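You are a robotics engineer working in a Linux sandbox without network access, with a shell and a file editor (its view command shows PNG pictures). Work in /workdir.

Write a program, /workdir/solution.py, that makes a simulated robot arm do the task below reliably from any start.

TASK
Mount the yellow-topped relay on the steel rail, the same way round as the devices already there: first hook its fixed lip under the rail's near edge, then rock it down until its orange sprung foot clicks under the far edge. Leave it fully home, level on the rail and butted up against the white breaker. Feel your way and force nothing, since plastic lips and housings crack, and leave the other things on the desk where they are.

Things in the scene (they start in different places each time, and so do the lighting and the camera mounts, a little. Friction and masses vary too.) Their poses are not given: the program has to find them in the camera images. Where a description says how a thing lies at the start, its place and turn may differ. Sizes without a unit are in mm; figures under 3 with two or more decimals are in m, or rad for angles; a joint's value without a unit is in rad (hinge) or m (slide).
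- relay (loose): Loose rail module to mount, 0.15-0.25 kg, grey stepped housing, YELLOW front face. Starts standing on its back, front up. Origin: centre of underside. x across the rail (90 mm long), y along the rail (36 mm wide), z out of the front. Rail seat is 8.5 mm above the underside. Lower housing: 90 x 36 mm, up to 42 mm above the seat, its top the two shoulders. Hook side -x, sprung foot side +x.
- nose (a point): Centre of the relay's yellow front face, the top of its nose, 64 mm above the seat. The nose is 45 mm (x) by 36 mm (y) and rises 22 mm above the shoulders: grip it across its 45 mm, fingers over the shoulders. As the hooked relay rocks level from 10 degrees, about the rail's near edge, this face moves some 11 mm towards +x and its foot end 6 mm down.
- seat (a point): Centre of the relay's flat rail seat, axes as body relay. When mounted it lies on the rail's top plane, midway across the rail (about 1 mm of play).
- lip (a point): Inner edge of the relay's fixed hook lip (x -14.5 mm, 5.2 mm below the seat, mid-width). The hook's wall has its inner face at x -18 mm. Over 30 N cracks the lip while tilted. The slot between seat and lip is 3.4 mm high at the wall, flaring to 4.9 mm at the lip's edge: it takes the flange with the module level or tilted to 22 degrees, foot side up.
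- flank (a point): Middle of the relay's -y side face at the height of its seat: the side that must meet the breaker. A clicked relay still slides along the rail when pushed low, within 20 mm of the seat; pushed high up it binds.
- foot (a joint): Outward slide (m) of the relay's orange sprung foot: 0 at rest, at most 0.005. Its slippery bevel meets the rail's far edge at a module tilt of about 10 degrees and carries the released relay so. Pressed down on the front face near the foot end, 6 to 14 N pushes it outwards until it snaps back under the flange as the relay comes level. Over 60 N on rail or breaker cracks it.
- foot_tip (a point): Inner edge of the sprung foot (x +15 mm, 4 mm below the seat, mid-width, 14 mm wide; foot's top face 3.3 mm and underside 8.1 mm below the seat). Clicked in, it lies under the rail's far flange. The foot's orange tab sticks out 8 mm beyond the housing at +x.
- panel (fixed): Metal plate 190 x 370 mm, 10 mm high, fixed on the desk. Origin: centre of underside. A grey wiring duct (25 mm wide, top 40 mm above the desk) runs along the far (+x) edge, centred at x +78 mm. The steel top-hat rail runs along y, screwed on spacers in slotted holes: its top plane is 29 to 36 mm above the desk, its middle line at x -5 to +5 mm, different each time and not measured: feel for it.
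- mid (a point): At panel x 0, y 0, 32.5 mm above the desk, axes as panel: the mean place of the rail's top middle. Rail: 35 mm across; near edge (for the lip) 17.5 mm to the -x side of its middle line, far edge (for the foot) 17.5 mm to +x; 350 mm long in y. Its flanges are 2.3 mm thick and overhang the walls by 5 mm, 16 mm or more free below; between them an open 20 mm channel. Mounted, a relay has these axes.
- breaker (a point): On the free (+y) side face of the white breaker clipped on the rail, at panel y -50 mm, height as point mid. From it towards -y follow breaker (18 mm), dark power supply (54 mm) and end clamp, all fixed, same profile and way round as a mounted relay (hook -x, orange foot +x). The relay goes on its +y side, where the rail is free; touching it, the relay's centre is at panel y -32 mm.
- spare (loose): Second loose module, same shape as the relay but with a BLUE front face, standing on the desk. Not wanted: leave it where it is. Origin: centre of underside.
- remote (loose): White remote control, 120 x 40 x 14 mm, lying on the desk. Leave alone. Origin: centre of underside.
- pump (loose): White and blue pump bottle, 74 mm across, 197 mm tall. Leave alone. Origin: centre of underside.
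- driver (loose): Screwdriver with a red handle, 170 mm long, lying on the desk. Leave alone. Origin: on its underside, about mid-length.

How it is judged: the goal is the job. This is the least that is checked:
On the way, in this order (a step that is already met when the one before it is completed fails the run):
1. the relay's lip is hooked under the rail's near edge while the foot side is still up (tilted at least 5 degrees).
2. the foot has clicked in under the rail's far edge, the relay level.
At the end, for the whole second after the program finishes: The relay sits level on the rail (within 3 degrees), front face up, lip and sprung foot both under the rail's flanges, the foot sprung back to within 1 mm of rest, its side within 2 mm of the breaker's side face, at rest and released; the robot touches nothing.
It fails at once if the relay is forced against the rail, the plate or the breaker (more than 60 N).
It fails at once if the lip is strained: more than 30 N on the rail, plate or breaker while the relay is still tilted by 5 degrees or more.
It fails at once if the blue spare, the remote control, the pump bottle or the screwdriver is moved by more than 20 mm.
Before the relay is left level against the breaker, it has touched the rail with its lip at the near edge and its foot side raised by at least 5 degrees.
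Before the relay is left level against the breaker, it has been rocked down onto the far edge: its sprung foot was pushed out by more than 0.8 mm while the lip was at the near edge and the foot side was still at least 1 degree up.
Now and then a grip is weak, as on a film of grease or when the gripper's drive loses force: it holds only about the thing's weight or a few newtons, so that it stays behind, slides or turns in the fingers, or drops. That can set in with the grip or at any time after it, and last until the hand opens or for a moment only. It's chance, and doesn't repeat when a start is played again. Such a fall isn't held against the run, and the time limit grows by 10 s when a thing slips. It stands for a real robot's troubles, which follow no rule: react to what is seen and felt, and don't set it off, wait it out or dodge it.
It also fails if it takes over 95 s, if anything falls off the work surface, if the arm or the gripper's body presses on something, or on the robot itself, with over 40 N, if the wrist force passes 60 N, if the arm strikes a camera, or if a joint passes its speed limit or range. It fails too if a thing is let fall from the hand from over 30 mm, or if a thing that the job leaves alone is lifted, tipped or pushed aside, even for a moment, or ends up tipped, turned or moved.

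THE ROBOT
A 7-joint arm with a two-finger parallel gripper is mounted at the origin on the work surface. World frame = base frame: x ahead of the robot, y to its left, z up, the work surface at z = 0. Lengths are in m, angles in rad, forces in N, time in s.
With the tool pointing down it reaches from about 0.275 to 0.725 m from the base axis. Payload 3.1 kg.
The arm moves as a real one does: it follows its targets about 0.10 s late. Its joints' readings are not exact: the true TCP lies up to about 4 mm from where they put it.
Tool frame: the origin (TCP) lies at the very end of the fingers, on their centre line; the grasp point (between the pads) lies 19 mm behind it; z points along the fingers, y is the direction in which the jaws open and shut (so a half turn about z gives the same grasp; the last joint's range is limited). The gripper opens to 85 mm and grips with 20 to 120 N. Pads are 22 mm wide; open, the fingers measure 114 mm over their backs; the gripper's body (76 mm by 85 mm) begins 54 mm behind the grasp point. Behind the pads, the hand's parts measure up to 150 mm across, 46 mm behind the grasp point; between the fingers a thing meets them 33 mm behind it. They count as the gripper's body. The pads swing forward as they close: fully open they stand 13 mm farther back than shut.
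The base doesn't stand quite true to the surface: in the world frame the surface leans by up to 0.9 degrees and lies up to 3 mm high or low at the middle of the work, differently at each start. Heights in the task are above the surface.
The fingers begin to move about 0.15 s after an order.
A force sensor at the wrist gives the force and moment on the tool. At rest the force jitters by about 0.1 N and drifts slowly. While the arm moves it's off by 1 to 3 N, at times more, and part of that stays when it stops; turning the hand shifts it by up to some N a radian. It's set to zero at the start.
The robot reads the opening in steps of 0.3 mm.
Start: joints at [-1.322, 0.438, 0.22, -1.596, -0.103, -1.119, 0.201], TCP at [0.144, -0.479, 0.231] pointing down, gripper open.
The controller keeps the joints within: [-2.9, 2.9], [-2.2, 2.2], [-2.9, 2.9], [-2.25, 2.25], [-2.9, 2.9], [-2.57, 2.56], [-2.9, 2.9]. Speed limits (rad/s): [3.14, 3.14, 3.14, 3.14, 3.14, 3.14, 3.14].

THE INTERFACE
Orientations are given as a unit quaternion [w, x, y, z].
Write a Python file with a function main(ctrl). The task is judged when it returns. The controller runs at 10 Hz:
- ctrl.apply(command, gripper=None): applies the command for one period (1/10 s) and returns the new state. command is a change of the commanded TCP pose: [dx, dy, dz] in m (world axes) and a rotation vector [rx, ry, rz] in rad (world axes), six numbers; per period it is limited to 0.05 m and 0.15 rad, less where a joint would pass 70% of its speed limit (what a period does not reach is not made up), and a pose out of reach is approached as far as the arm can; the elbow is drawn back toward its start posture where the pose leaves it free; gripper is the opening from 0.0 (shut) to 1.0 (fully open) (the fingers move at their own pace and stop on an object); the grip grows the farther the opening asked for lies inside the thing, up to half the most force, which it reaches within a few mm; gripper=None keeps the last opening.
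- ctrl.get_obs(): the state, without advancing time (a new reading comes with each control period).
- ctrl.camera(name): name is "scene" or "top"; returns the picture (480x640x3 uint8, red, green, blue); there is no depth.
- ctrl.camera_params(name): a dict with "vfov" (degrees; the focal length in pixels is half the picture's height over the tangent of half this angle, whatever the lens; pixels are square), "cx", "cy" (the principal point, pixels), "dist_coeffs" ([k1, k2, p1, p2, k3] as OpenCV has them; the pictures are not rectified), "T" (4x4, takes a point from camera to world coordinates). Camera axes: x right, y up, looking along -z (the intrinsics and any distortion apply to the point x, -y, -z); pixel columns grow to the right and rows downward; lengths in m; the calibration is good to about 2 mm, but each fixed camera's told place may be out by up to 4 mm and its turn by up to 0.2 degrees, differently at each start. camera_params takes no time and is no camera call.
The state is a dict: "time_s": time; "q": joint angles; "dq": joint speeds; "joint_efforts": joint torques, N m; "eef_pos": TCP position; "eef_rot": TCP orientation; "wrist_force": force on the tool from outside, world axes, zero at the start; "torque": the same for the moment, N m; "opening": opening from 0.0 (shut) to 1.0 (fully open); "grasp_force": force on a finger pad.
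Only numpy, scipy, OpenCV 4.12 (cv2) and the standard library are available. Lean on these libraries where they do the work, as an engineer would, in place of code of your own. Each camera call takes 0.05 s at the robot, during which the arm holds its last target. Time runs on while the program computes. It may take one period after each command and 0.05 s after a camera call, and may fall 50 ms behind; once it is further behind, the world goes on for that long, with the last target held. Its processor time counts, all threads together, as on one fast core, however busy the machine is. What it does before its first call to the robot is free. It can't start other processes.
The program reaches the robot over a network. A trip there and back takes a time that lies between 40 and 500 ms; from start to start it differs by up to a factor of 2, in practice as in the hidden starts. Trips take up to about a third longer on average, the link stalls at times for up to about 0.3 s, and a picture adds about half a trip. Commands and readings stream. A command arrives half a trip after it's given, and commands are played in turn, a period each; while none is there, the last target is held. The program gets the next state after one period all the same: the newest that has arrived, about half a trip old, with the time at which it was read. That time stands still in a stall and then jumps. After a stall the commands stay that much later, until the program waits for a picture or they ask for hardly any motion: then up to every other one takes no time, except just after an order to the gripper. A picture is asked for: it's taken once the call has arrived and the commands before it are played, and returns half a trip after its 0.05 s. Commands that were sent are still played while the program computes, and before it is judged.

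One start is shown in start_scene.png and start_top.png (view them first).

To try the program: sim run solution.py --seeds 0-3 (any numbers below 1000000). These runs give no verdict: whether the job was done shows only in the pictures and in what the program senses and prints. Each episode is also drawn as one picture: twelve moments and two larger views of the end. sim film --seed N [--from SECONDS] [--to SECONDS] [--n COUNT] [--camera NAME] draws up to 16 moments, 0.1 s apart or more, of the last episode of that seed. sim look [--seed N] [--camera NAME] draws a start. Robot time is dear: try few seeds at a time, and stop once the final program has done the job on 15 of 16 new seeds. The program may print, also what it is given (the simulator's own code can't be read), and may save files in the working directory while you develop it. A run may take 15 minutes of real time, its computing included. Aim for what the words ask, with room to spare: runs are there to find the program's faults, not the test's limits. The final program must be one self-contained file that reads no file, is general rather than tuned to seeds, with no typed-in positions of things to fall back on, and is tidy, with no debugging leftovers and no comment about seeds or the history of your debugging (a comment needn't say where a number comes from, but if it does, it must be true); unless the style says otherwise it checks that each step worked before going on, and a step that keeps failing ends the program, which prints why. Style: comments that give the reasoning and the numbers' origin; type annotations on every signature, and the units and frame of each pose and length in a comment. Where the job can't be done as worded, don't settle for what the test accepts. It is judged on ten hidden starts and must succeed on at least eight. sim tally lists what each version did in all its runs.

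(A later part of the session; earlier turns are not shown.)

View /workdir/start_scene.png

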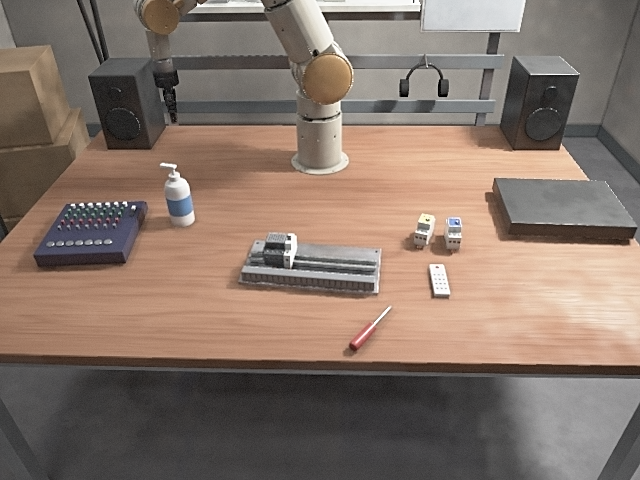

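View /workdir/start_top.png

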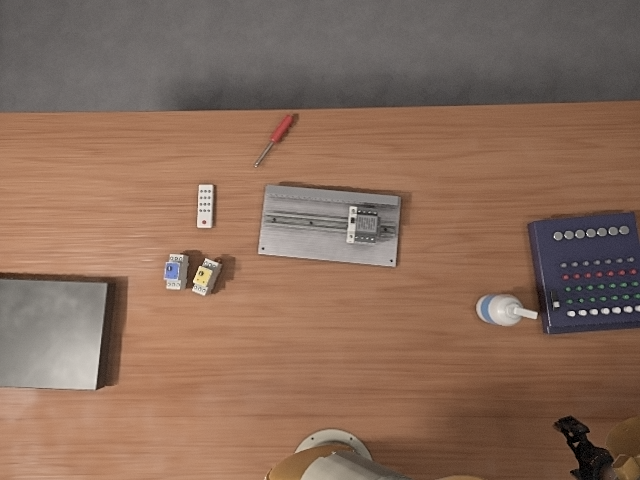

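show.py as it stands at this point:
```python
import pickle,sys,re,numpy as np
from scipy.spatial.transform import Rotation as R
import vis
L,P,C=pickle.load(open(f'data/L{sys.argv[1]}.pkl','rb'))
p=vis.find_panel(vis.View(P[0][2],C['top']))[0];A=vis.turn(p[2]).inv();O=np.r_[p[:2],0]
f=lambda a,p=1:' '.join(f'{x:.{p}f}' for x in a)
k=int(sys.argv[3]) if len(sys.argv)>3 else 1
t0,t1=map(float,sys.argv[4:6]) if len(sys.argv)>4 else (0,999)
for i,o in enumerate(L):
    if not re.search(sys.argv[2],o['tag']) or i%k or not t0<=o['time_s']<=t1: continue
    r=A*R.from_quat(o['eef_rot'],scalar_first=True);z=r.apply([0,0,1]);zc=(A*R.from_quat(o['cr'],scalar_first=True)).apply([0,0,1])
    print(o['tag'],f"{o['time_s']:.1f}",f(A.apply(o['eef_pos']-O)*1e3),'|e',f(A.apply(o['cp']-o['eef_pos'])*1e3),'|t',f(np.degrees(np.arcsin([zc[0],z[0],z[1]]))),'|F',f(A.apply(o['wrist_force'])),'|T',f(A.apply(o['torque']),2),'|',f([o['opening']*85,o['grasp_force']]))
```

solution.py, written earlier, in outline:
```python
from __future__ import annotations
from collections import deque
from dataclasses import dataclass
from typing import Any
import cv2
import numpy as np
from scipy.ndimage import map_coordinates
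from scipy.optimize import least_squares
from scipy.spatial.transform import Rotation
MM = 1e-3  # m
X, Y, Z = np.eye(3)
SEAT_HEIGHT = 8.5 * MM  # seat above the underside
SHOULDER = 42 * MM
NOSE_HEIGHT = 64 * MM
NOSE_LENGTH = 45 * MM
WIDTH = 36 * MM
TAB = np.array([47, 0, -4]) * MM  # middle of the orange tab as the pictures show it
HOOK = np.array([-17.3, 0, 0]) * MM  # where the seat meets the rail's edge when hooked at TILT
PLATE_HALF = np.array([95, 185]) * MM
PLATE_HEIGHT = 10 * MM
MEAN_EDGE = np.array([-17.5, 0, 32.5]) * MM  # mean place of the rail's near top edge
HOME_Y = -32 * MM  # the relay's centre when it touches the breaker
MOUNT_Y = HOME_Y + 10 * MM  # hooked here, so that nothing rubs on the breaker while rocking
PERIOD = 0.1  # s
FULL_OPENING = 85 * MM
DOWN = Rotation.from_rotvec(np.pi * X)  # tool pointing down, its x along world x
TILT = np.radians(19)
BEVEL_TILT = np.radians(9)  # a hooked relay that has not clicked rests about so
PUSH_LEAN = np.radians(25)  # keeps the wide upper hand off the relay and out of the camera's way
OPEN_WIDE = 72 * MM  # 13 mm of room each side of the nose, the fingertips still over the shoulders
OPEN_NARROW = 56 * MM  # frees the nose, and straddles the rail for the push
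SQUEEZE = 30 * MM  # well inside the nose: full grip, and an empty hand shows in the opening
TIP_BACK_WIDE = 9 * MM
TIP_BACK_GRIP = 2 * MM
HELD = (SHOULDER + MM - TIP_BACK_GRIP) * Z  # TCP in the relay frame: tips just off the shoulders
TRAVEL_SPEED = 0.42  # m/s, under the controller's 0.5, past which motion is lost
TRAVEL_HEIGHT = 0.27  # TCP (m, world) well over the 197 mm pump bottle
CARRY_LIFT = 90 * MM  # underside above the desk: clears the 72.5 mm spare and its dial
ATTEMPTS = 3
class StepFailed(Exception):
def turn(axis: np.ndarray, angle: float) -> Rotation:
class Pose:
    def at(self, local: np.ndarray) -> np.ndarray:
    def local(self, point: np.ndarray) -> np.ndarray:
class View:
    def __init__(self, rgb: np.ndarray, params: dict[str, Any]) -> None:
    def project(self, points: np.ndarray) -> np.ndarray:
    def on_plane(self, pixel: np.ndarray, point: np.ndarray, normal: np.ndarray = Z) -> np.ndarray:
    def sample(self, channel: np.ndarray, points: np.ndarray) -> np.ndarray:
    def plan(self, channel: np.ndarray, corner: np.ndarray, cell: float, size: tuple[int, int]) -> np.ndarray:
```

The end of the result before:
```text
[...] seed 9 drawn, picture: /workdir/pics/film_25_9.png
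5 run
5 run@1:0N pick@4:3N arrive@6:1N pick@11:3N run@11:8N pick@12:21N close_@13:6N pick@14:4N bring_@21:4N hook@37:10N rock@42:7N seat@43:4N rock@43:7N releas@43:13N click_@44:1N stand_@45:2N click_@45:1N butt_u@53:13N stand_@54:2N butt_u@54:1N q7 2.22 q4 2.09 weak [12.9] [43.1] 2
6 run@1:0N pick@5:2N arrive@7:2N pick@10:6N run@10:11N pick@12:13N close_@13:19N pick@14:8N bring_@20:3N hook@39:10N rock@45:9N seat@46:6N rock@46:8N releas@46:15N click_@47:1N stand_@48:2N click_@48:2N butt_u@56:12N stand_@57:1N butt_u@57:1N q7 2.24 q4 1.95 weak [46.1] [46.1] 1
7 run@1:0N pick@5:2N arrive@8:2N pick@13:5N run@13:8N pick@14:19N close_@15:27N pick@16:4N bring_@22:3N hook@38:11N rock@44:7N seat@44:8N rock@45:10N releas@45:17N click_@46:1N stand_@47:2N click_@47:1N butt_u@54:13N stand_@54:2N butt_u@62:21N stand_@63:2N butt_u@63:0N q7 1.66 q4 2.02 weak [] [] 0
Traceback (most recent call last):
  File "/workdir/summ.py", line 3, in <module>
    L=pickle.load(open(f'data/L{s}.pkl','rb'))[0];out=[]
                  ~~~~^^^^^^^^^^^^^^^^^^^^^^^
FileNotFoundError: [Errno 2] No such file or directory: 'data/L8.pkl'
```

```bash
cd /workdir; cat > t5.py <<'E'
import sys,pickle
from solution import *
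np.set_printoptions(precision=1,suppress=True)
rows=[]
for s in (1,2,3,4,5,6,7,9):
    L,P,C=pickle.load(open(f'data/L{s}.pkl','rb'));p=find_panel(View(P[0][2],C['top']))
    tops=[x for x in P if x[0]=='top']
    g=lambda im:cv2.cvtColor(im,cv2.COLOR_RGB2GRAY).astype(np.float32)[60:180]
    print(s,[np.array(cv2.phaseCorrelate(g(tops[0][2]),g(t[2]))[0]) for t in tops[1:]])
    def crop(im,c,hx,hy,res=.0004):
        v=View(im,C['top']);G=np.mgrid[hx:-hx:-res,hy:-hy:-res];Q=p.at(np.c_[G[0].ravel(),G[1].ravel(),0*G[0].ravel()]+c)
        return cv2.remap(im,v.project(Q).reshape(G[0].shape+(2,)).astype(np.float32),None,cv2.INTER_CUBIC)[:340,:int(2*hy/res)-1].copy()
    v=View(tops[-1][2],C['top']);n=p.local(find_nose(v,.0965).pos)
    a=crop(tops[-1][2],n-[0,.03,0],.07,.07);cv2.rectangle(a,(100-45,175-56),(145,175+56),(255,0,0),1)
    v=View(tops[1][2],C['top']);ax=turn(Y,-TILT);tab=MEAN_EDGE+MOUNT_Y*Y+ax.apply(2*MM*X+TAB)+[0,.015,.028]
    t=p.local(v.on_plane(v.spot(v.orange,p.at(tab),8),p.at(tab)));b=crop(tops[1][2],t,.07,.035);cv2.drawMarker(b,(87,175),(0,0,255),0,14)
    rows.append(np.hstack([a,b]))
rows.append(rows[0]*0)
cv2.imwrite('z.png',np.vstack([np.hstack(rows[i:i+3]) for i in(0,3,6)])[...,::-1])
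E
python3 t5.py; python3 show.py 7 'close|pick' 1 12.5 15;  python3 show.py 7 'arrive' 2; python3 show.py 7 'bring' 3
```

View /workdir/z.png

```text
1 [array([ 0., -0.]), array([-0.,  0.]), array([-0. ,  0.1])]
2 [array([-0.,  0.]), array([ 0., -0.]), array([0., 0.])]
3 [array([-0., -0.]), array([-0., -0.]), array([ 0., -0.])]
4 [array([0. , 0.1]), array([0.1, 0. ]), array([0.1, 0. ])]
5 [array([-0., -0.]), array([ 0., -0.]), array([-0., -0.])]
6 [array([-0.1,  0. ]), array([0., 0.]), array([0., 0.])]
7 [array([ 0., -0.]), array([ 0., -0.]), array([-0., -0.]), array([ 0., -0.])]
9 [array([ 0., -0.]), array([-0., -0.]), array([ 0., -0.])]
pick.touch 12.6 -157.5 402.5 46.5 |e -0.1 -0.0 -1.7 |t 0.0 0.0 -0.0 |F -1.6 0.0 4.4 |T 0.19 0.26 0.04 | 72.1 2.2
run.pick 12.7 -157.5 402.9 46.4 |e -0.1 -0.4 8.1 |t 0.0 0.0 0.0 |F -2.4 0.5 7.6 |T 0.39 0.42 0.07 | 72.1 3.8
pick.settle 12.8 -157.4 403.1 46.3 |e -0.2 -0.7 8.2 |t 0.0 0.0 0.1 |F -3.2 0.4 11.5 |T 0.44 0.60 0.10 | 72.1 5.6
pick.settle 12.9 -157.3 403.1 46.3 |e -0.3 -0.7 8.3 |t 0.0 0.1 0.1 |F -4.0 -0.1 15.1 |T 0.42 0.84 0.12 | 72.1 7.4
pick.settle 13.0 -157.2 403.1 46.2 |e -0.3 -0.7 8.3 |t 0.0 0.1 0.0 |F -5.1 -0.6 18.3 |T 0.41 1.02 0.13 | 72.1 9.0
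pick.settle 13.1 -157.5 403.1 46.4 |e -0.0 -0.6 8.1 |t 0.0 -0.0 0.1 |F -0.5 1.0 2.7 |T 0.20 0.11 0.02 | 72.1 1.5
pick.settle 13.2 -158.0 402.2 50.5 |e 0.4 0.3 4.0 |t 0.0 -0.1 -0.1 |F -0.1 0.1 0.8 |T 0.04 0.01 -0.02 | 72.1 0.0
pick.settle 13.3 -157.8 402.2 52.1 |e 0.2 0.3 2.5 |t 0.0 -0.0 -0.1 |F -0.3 -0.0 -0.2 |T 0.01 0.02 -0.00 | 72.1 0.0
pick.settle 13.4 -158.0 402.1 52.7 |e 0.4 0.4 1.8 |t 0.0 -0.1 -0.1 |F -0.6 0.0 -0.2 |T 0.01 0.03 0.00 | 72.1 0.0
pick.settle 13.5 -157.9 402.0 53.4 |e 0.3 0.5 1.1 |t 0.0 -0.0 -0.1 |F -0.2 -0.1 -0.1 |T 0.01 0.02 0.00 | 72.1 0.0
pick.settle 13.6 -158.0 402.1 53.8 |e 0.4 0.4 0.7 |t 0.0 -0.0 -0.1 |F -0.4 -0.1 -0.1 |T 0.02 0.02 0.01 | 72.1 0.0
pick.settle 13.7 -157.6 402.4 54.2 |e 0.1 0.1 0.3 |t 0.0 -0.0 -0.0 |F -0.5 -0.1 -0.0 |T 0.02 0.03 -0.01 | 72.1 0.0
pick.settle 13.8 -157.6 402.5 54.3 |e 0.1 -0.1 0.2 |t 0.0 -0.0 -0.0 |F -0.4 -0.4 -0.1 |T 0.01 0.03 0.01 | 72.1 0.0
pick.settle 13.9 -157.7 402.5 54.4 |e 0.2 -0.1 0.2 |t 0.0 -0.0 -0.0 |F -0.5 -0.2 -0.2 |T 0.01 0.02 -0.00 | 72.1 0.0
close_on_nose.fingers 14.0 -157.7 402.6 54.4 |e 0.2 -0.1 0.1 |t 0.0 -0.0 0.0 |F -0.4 -0.1 0.1 |T 0.00 0.03 0.01 | 72.1 0.0
close_on_nose.fingers 14.1 -157.8 402.7 54.4 |e 0.2 -0.2 0.1 |t 0.0 -0.0 0.0 |F -0.4 -0.0 -0.3 |T 0.01 0.04 0.01 | 72.1 0.0
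close_on_nose.fingers 14.2 -157.7 402.7 54.4 |e 0.2 -0.3 0.1 |t 0.0 -0.1 0.0 |F -0.7 -0.0 -0.1 |T 0.02 0.03 0.00 | 72.1 0.0
close_on_nose.fingers 14.3 -157.4 402.2 54.6 |e -0.2 0.2 -0.0 |t 0.0 -0.0 0.0 |F -0.7 -0.3 0.1 |T 0.01 0.03 0.01 | 72.1 0.0
close_on_nose.fingers 14.4 -157.2 402.0 54.6 |e -0.4 0.5 -0.1 |t 0.0 -0.0 -0.0 |F -0.4 -0.4 -0.1 |T 0.01 0.01 0.00 | 62.7 0.0
close_on_nose.fingers 14.5 -157.3 402.6 54.8 |e -0.2 -0.2 -0.3 |t 0.0 0.0 0.0 |F -0.5 0.5 0.7 |T 0.17 0.02 0.02 | 47.9 0.4
close_on_nose.fingers 14.6 -156.9 402.8 55.2 |e -0.7 -0.3 -0.6 |t 0.0 0.1 0.0 |F -1.1 0.0 26.9 |T 0.56 0.40 0.01 | 43.6 66.5
close_on_nose.fingers 14.7 -156.8 402.8 55.3 |e -0.7 -0.3 -0.7 |t 0.0 0.1 0.0 |F -0.2 0.6 4.7 |T 0.30 -0.03 -0.01 | 43.6 63.3
pick.move 14.8 -156.8 402.8 55.3 |e -0.7 -0.3 1.8 |t 0.0 0.1 0.0 |F 0.5 0.5 4.2 |T 0.24 -0.15 -0.02 | 43.6 63.2
pick.move 14.9 -156.9 402.8 55.3 |e -0.7 -0.3 8.6 |t 0.0 0.1 0.0 |F 0.8 0.4 4.4 |T 0.31 -0.21 -0.03 | 43.6 63.2
pick.move 15.0 -156.9 402.8 55.3 |e -0.7 -0.3 18.7 |t 0.0 0.1 0.0 |F 1.2 0.5 3.7 |T 0.33 -0.27 -0.03 | 43.6 63.2
arrive.move 5.0 -155.7 396.5 256.6 |e -1.9 6.0 -27.1 |t 0.0 0.8 -0.1 |F -0.8 0.2 0.4 |T 0.05 0.07 0.01 | 72.1 0.0
arrive.move 5.2 -153.2 400.0 251.0 |e -4.5 2.5 -68.8 |t 0.0 1.2 0.2 |F 0.2 -0.1 1.1 |T 0.04 -0.00 0.01 | 72.1 0.0
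arrive.move 5.4 -154.6 400.7 214.0 |e -3.0 1.7 -84.3 |t 0.0 0.9 0.3 |F 0.0 -1.0 -0.3 |T 0.01 0.06 0.01 | 72.1 0.0
arrive.move 5.6 -154.8 400.3 161.1 |e -2.8 2.2 -68.1 |t 0.0 0.8 0.2 |F -0.7 0.1 -0.6 |T -0.00 0.04 0.01 | 72.1 0.0
arrive.settle 5.8 -155.7 399.8 113.5 |e -1.9 2.7 -26.0 |t 0.0 0.7 0.1 |F -0.9 -0.1 -0.8 |T 0.03 0.04 0.01 | 72.1 0.0
arrive.settle 6.0 -156.3 399.1 92.7 |e -1.4 3.4 -5.2 |t 0.0 0.6 -0.0 |F -0.8 -0.1 -0.6 |T 0.01 0.03 -0.01 | 72.1 0.0
arrive.settle 6.2 -156.7 397.2 92.7 |e -0.9 5.2 -5.2 |t 0.0 0.8 -0.2 |F -0.6 -0.1 -0.0 |T 0.00 0.06 0.01 | 72.1 0.0
arrive.settle 6.4 -156.2 398.4 93.5 |e -1.5 4.1 -6.0 |t 0.0 0.8 -0.1 |F -0.7 0.1 0.4 |T 0.02 0.04 -0.00 | 72.1 0.0
arrive.settle 6.6 -156.4 398.4 93.0 |e -1.2 4.1 -5.5 |t 0.0 0.8 -0.1 |F -0.4 0.2 0.3 |T -0.01 0.04 0.00 | 72.1 0.0
arrive.move 6.8 -156.4 398.5 93.0 |e -0.3 1.0 -1.4 |t 0.6 0.8 -0.1 |F -0.1 -0.0 0.5 |T 0.02 0.03 0.01 | 72.1 0.0
arrive.move 7.0 -156.4 398.8 92.9 |e -1.2 3.7 -5.4 |t 0.0 0.7 -0.0 |F -0.7 -0.7 0.5 |T -0.00 0.04 -0.00 | 72.1 0.0
arrive.settle 7.2 -156.3 403.3 88.9 |e -1.3 -0.9 -1.4 |t 0.0 0.4 0.3 |F -0.5 0.2 -0.1 |T 0.03 0.02 0.01 | 72.1 0.0
arrive.settle 7.4 -157.2 403.1 87.1 |e -0.4 -0.7 0.4 |t 0.0 0.0 0.1 |F -0.2 0.2 -0.0 |T 0.01 0.02 0.01 | 72.1 0.0
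arrive.settle 7.6 -157.3 403.0 87.8 |e -0.3 -0.6 -0.3 |t 0.0 0.1 0.1 |F -0.3 0.2 0.1 |T 0.03 0.02 0.02 | 72.1 0.0
bring_to_rail.move 15.8 -157.5 402.7 129.7 |e 1.1 -1.5 14.8 |t 0.0 0.1 0.0 |F -0.1 -0.1 -1.7 |T 0.03 0.02 0.01 | 43.6 62.4
bring_to_rail.move 16.1 -157.3 402.1 144.6 |e 15.3 -18.6 -0.1 |t 0.0 -0.0 0.0 |F -0.7 -0.2 -1.4 |T 0.04 0.04 0.01 | 43.6 62.4
bring_to_rail.move 16.4 -145.7 391.2 145.3 |e 29.9 -43.9 -0.7 |t 0.0 -0.1 0.3 |F -0.7 0.7 -2.3 |T 0.08 0.02 0.02 | 43.6 62.4
bring_to_rail.move 16.7 -121.8 358.0 145.2 |e 36.1 -62.3 -0.7 |t 0.0 -0.1 0.2 |F -0.1 1.1 -0.5 |T 0.06 0.05 0.00 | 43.6 62.4
bring_to_rail.move 17.0 -92.2 308.7 145.2 |e 33.7 -75.7 -0.7 |t 0.0 -0.1 0.1 |F -0.6 0.5 -1.5 |T 0.03 0.03 0.01 | 43.6 62.3
bring_to_rail.move 17.3 -64.1 247.2 145.3 |e 25.4 -81.9 -0.8 |t 0.0 -0.2 0.1 |F -0.2 -0.3 -1.4 |T 0.03 0.00 0.00 | 43.6 62.3
bring_to_rail.move 17.6 -42.6 179.8 145.3 |e 14.1 -79.7 -0.8 |t 0.0 -0.2 0.1 |F -0.6 0.3 -2.6 |T 0.02 0.01 0.03 | 43.6 62.3
bring_to_rail.move 17.9 -30.3 113.1 145.4 |e 4.2 -68.2 -0.9 |t 0.0 -0.2 0.1 |F -1.0 -0.6 -2.7 |T 0.00 0.01 0.02 | 43.6 62.3
bring_to_rail.move 18.2 -26.5 54.9 145.4 |e -1.2 -47.9 -0.9 |t 0.0 -0.1 0.1 |F -0.8 0.1 -2.0 |T -0.02 0.02 0.02 | 43.6 62.3
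bring_to_rail.move 18.5 -27.7 12.6 145.4 |e -1.2 -19.6 -0.9 |t 0.0 -0.1 0.1 |F -1.2 -0.6 -1.7 |T -0.04 0.03 0.02 | 43.6 62.3
bring_to_rail.move 18.8 -29.0 -6.0 145.5 |e 0.1 -0.9 -9.5 |t 4.1 -0.1 -0.0 |F -0.4 -0.7 -1.7 |T -0.01 0.01 0.00 | 43.6 62.3
bring_to_rail.move 19.1 -27.4 -9.9 138.8 |e -1.6 3.0 -20.0 |t 12.3 2.9 0.0 |F -0.1 -0.3 -1.6 |T 0.02 0.07 0.01 | 43.6 62.3
bring_to_rail.move 19.4 -27.8 -9.6 123.3 |e -1.2 2.6 -17.2 |t 18.5 10.6 -0.0 |F -0.5 -0.1 -1.5 |T 0.01 0.27 0.01 | 43.6 62.4
bring_to_rail.settle 19.7 -27.0 -9.6 112.5 |e -1.9 2.6 -7.5 |t 19.0 17.9 -0.1 |F -1.0 -0.6 -1.8 |T 0.01 0.44 0.02 | 43.6 62.4
bring_to_rail.settle 20.0 -29.1 -8.2 106.5 |e 0.2 1.2 -1.5 |t 19.0 19.1 -0.1 |F -1.3 -0.4 -1.9 |T 0.03 0.48 0.01 | 43.6 62.4
bring_to_rail.settle 20.3 -28.6 -7.2 105.3 |e -0.4 0.2 -0.3 |t 19.0 19.1 0.0 |F -0.6 -0.2 -1.7 |T 0.00 0.44 -0.00 | 43.6 62.4
bring_to_rail.settle 20.6 -28.6 -7.0 105.1 |e -0.4 0.1 -0.1 |t 19.0 19.1 0.0 |F -0.8 -0.4 -1.6 |T 0.00 0.46 0.02 | 43.6 62.4
bring_to_rail.move 21.6 -29.0 -7.1 104.9 |e 0.1 -0.3 -0.6 |t 19.0 19.0 -0.0 |F -0.9 -0.2 -1.6 |T 0.00 0.45 0.02 | 43.6 62.4
bring_to_rail.move 21.9 -29.3 -8.0 104.1 |e 1.0 -4.3 -6.6 |t 19.0 19.0 -0.0 |F -0.4 -0.3 -1.6 |T 0.00 0.43 0.01 | 43.6 62.4
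bring_to_rail.move 22.2 -28.7 -9.4 96.9 |e 1.1 -8.7 -7.6 |t 19.0 18.9 0.1 |F -0.9 0.8 -1.5 |T 0.06 0.44 0.03 | 43.6 62.4
```

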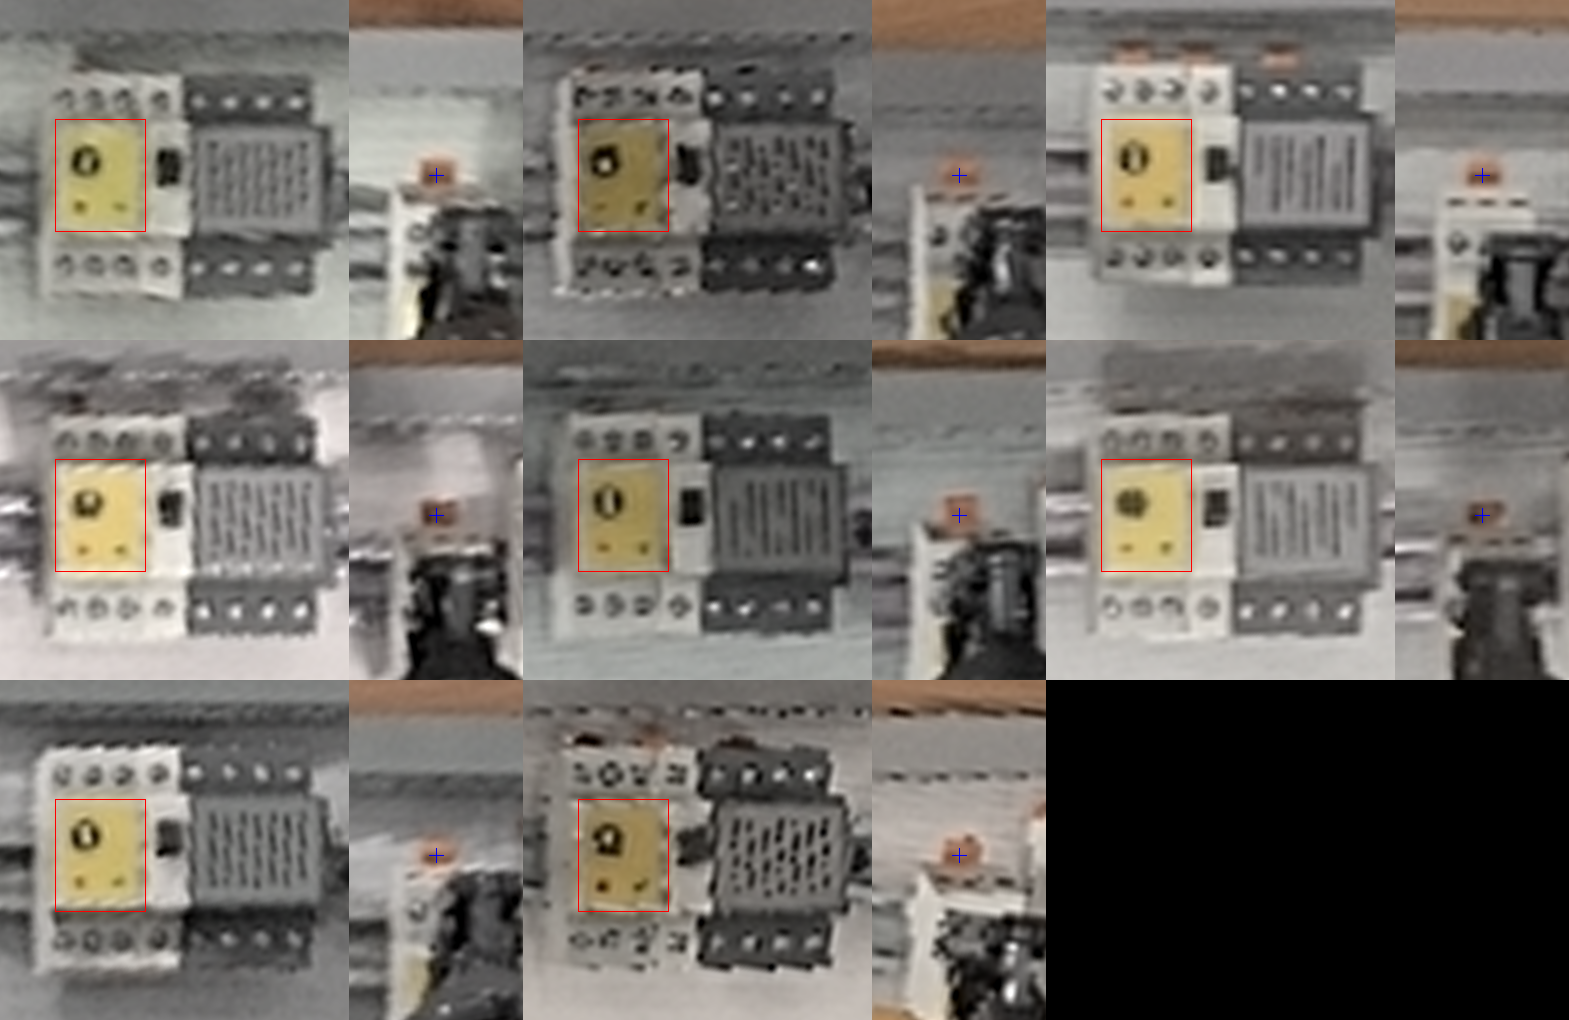

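```bash
cd /workdir; cat > t6.py <<'E'
import pickle
from solution import *
np.set_printoptions(precision=3,suppress=True,linewidth=160)
S=(1,2,3,4,5,6,7,9);D={s:pickle.load(open(f'data/L{s}.pkl','rb')) for s in S}
O=[o for s in S for o in D[s][0][::5]]
p=np.array([o['eef_pos'] for o in O]);z=Rotation.from_quat([o['eef_rot'] for o in O],scalar_first=True).apply(Z);q=np.array([o['q'] for o in O])
f=lambda x:np.linalg.norm(p-x[0]*z-x[1]*Z,axis=1)-np.sqrt(x[2]**2+x[3]**2+2*x[2]*x[3]*np.cos(q[:,3]))
r=least_squares(f,[.3,.3,.45,.4]);print(r.x,abs(r.fun).max(),'dmin',np.sqrt(r.x[2]**2+r.x[3]**2+2*r.x[2]*r.x[3]*np.cos(2.25)));print(q.min(0),q.max(0))
for s in S:
    o=min(D[s][0],key=lambda o:o['q'][3]);print(s,o['tag'],o['time_s'],o['q'],o['eef_pos'],np.hypot(*o['eef_pos'][:2]))
def rail(top,panel):
    offs=np.arange(-9,9.1,.25)*MM;ys=np.linspace(-113,-77,15)*MM
    def line(x,h):
        P=np.stack(np.broadcast_arrays(offs[:,None]+x,ys,MEAN_EDGE[2]+h),-1).reshape(-1,3)
        return np.log(top.sample(top.light,panel.at(P))).reshape(len(offs),-1).mean(1)
    a=sum(line(s*.0205,NOSE_HEIGHT)-line(s*.0245,NOSE_HEIGHT) for s in(-1,1));b=sum(line(s*.047,SHOULDER)-line(s*.043,SHOULDER) for s in(-1,1))
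    return np.array([offs[a.argmax()],offs[b.argmax()],offs[(a+b).argmax()]])*1e3,a.max().round(2),b.max().round(2)
for s in range(12):
    d=pickle.load(open(f'data/s{s}.pkl','rb'));v=View(d['top'],d['top_p']);P=find_panel(v)
    print(s,*rail(v,P),np.hypot(*P.at(np.array([-.03,-.022,0]))[:2]).round(3),[P.local(find_nose(View(x[2],D[s][2]['top']),.0965).pos)[0].round(4)*1e3 for x in D[s][1][-2:]] if s in D else '')
E
python3 t6.py
```

```text
[0.268 0.308 0.446 0.332] 0.05704617282567637 dmin 0.3506811675418562
[-1.33   0.168 -0.356 -2.189 -0.581 -1.419 -2.369] [ 0.692  0.997  0.786 -1.16   0.262 -0.097  2.349]
1 pick.settle 4.7083 [ 0.293  0.534  0.417 -1.965 -0.325 -0.703  0.747] [0.418 0.221 0.095] 0.4728481012232416
2 hook.touch 22.4917 [-0.109  0.599 -0.051 -2.035  0.102 -0.178  1.508] [ 0.485 -0.13   0.085] 0.5019700689709101
3 bring_to_rail.settle 20.9083 [-0.101  0.468  0.035 -2.19   0.115 -0.154  1.354] [ 0.449 -0.075  0.101] 0.45527638370885104
4 run.hook 28.35 [-0.065  0.638 -0.076 -2.014  0.137 -0.162  1.511] [ 0.491 -0.122  0.075] 0.5060483418603144
5 arrive.settle 5.5083 [ 0.225  0.479  0.39  -2.091 -0.299 -0.619 -0.06 ] [0.398 0.169 0.093] 0.43284510050350494
6 hook.touch 30.1333 [-0.149  0.645  0.011 -1.948  0.102 -0.219  1.385] [ 0.521 -0.118  0.074] 0.5344684863868409
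7 bring_to_rail.settle 19.9583 [-0.295  0.549  0.109 -2.025 -0.244 -0.244 -1.339] [ 0.514 -0.165  0.106] 0.5402284778278361
9 bring_to_rail.settle 22.9833 [-0.724  0.485  0.356 -2.077  0.017 -0.322 -2.134] [ 0.46  -0.216  0.1  ] 0.5083821241781692
0 [ 4.25 -9.    4.25] 1.23 0.66 0.538 
1 [-0.75 -0.75 -0.75] 1.29 0.48 0.548 [np.float64(-0.1), np.float64(1.0)]
2 [2.   1.25 1.75] 1.04 0.61 0.506 [np.float64(2.7), np.float64(2.2)]
3 [-4.25 -5.   -4.25] 1.22 0.45 0.457 [np.float64(-4.7), np.float64(-4.7)]
4 [3.   4.25 3.5 ] 1.14 0.65 0.499 [np.float64(6.5), np.float64(5.8)]
5 [-3.5 -3.5 -3.5] 0.8 0.81 0.536 [np.float64(-3.0), np.float64(-2.4)]
6 [6.75 7.5  7.25] 0.81 0.53 0.533 [np.float64(9.700000000000001), np.float64(9.799999999999999)]
7 [-2.5  9.  -2.5] 1.27 0.22 0.541 [np.float64(-3.4), np.float64(-4.2)]
8 [5.  6.5 6. ] 1.1 1.09 0.496 
9 [3.5 5.  4.5] 0.83 0.92 0.516 [np.float64(5.0), np.float64(4.7)]
10 [1.5  2.   1.75] 0.91 0.73 0.53 
11 [-3.   -2.5  -2.75] 1.33 0.65 0.423
```

```bash
cd /workdir; cat > t7.py <<'E'
import pickle
from solution import *
np.set_printoptions(precision=3,suppress=True,linewidth=160)
O=[o for s in (1,2,3,4,5,6,7,9) for o in pickle.load(open(f'data/L{s}.pkl','rb'))[0][::7]]
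p=np.array([o['eef_pos'] for o in O]);R=Rotation.from_quat([o['eef_rot'] for o in O],scalar_first=True);q=np.array([o['q'] for o in O])
import itertools
def chain(q,ax):
    Rs=[Rotation.identity(len(q))]
    for i in range(7): Rs.append(Rs[-1]*Rotation.from_rotvec(q[:,i:i+1]*ax[i]))
    return Rs
best=min(((np.std((chain(q,ax)[-1].inv()*R).as_matrix(),0).max(),i,ax) for i,ax in enumerate([np.array([Z,Y,Z,Y,Z,Y,l])*np.array((1,)+s)[:,None] for l in(X,Z) for s in itertools.product((1,-1),repeat=6)])))
print(best[0],best[2].tolist());ax=best[2];Rs=chain(q,ax);R0=(Rs[-1].inv()*R).mean()
A=np.concatenate([r.as_matrix() for r in Rs[1:]],2).reshape(-1,21);l=np.linalg.lstsq(A,p.ravel(),rcond=1e-6)[0];print(l.reshape(7,3),abs(A@l-p.ravel()).max())
def fk(q):
    Rs=chain(q[None],ax);return np.concatenate([r.as_matrix()[0] for r in Rs[1:]],1)@l,(Rs[-1]*R0)[0]
for z in(.07,.085,.105):
 for t in(19,17,16,15):
  out=[]
  for q3 in(0,.4):
    def f(x):
        P,Q=fk(np.array([x[0],x[1],q3,-2.25,x[2],x[3],x[4]]));return np.r_[P[1],P[2]-z,(Q*(turn(Y,-np.radians(t))*DOWN).inv()).as_rotvec()]
    x=least_squares(f,[0,.5,0,-.2,0]).x;out+=[fk(np.array([x[0],x[1],q3,-2.25,x[2],x[3],x[4]]))[0][0],x[3]]
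  print(z,t,np.array(out))
E
python3 t7.py
```

```text
8.133003407416266e-15 [[0.0, 0.0, 1.0], [0.0, 1.0, 0.0], [0.0, 0.0, 1.0], [-0.0, -1.0, -0.0], [0.0, 0.0, 1.0], [-0.0, -1.0, -0.0], [0.0, 0.0, 1.0]]
[[ 0.     0.06   0.366]
 [-0.     0.06   0.208]
 [ 0.    -0.05   0.208]
 [-0.    -0.05   0.163]
 [ 0.    -0.037  0.163]
 [ 0.    -0.037  0.18 ]
 [-0.    -0.     0.18 ]] 1.1102230246251565e-15
0.07 19 [ 0.508  0.     0.554 -0.206]
0.07 17 [ 0.502  0.     0.54  -0.22 ]
0.07 16 [ 0.478 -0.036  0.532 -0.23 ]
0.07 15 [ 0.456 -0.071  0.523 -0.242]
0.085 19 [ 0.511  0.     0.552 -0.208]
0.085 17 [ 0.471 -0.065  0.535 -0.23 ]
0.085 16 [ 0.455 -0.096  0.525 -0.244]
0.085 15 [ 0.443 -0.123  0.516 -0.258]
0.105 19 [ 0.479 -0.078  0.543 -0.224]
0.105 17 [ 0.452 -0.137  0.523 -0.255]
0.105 16 [ 0.442 -0.163  0.513 -0.272]
0.105 15 [ 0.432 -0.189  0.504 -0.29 ]
```

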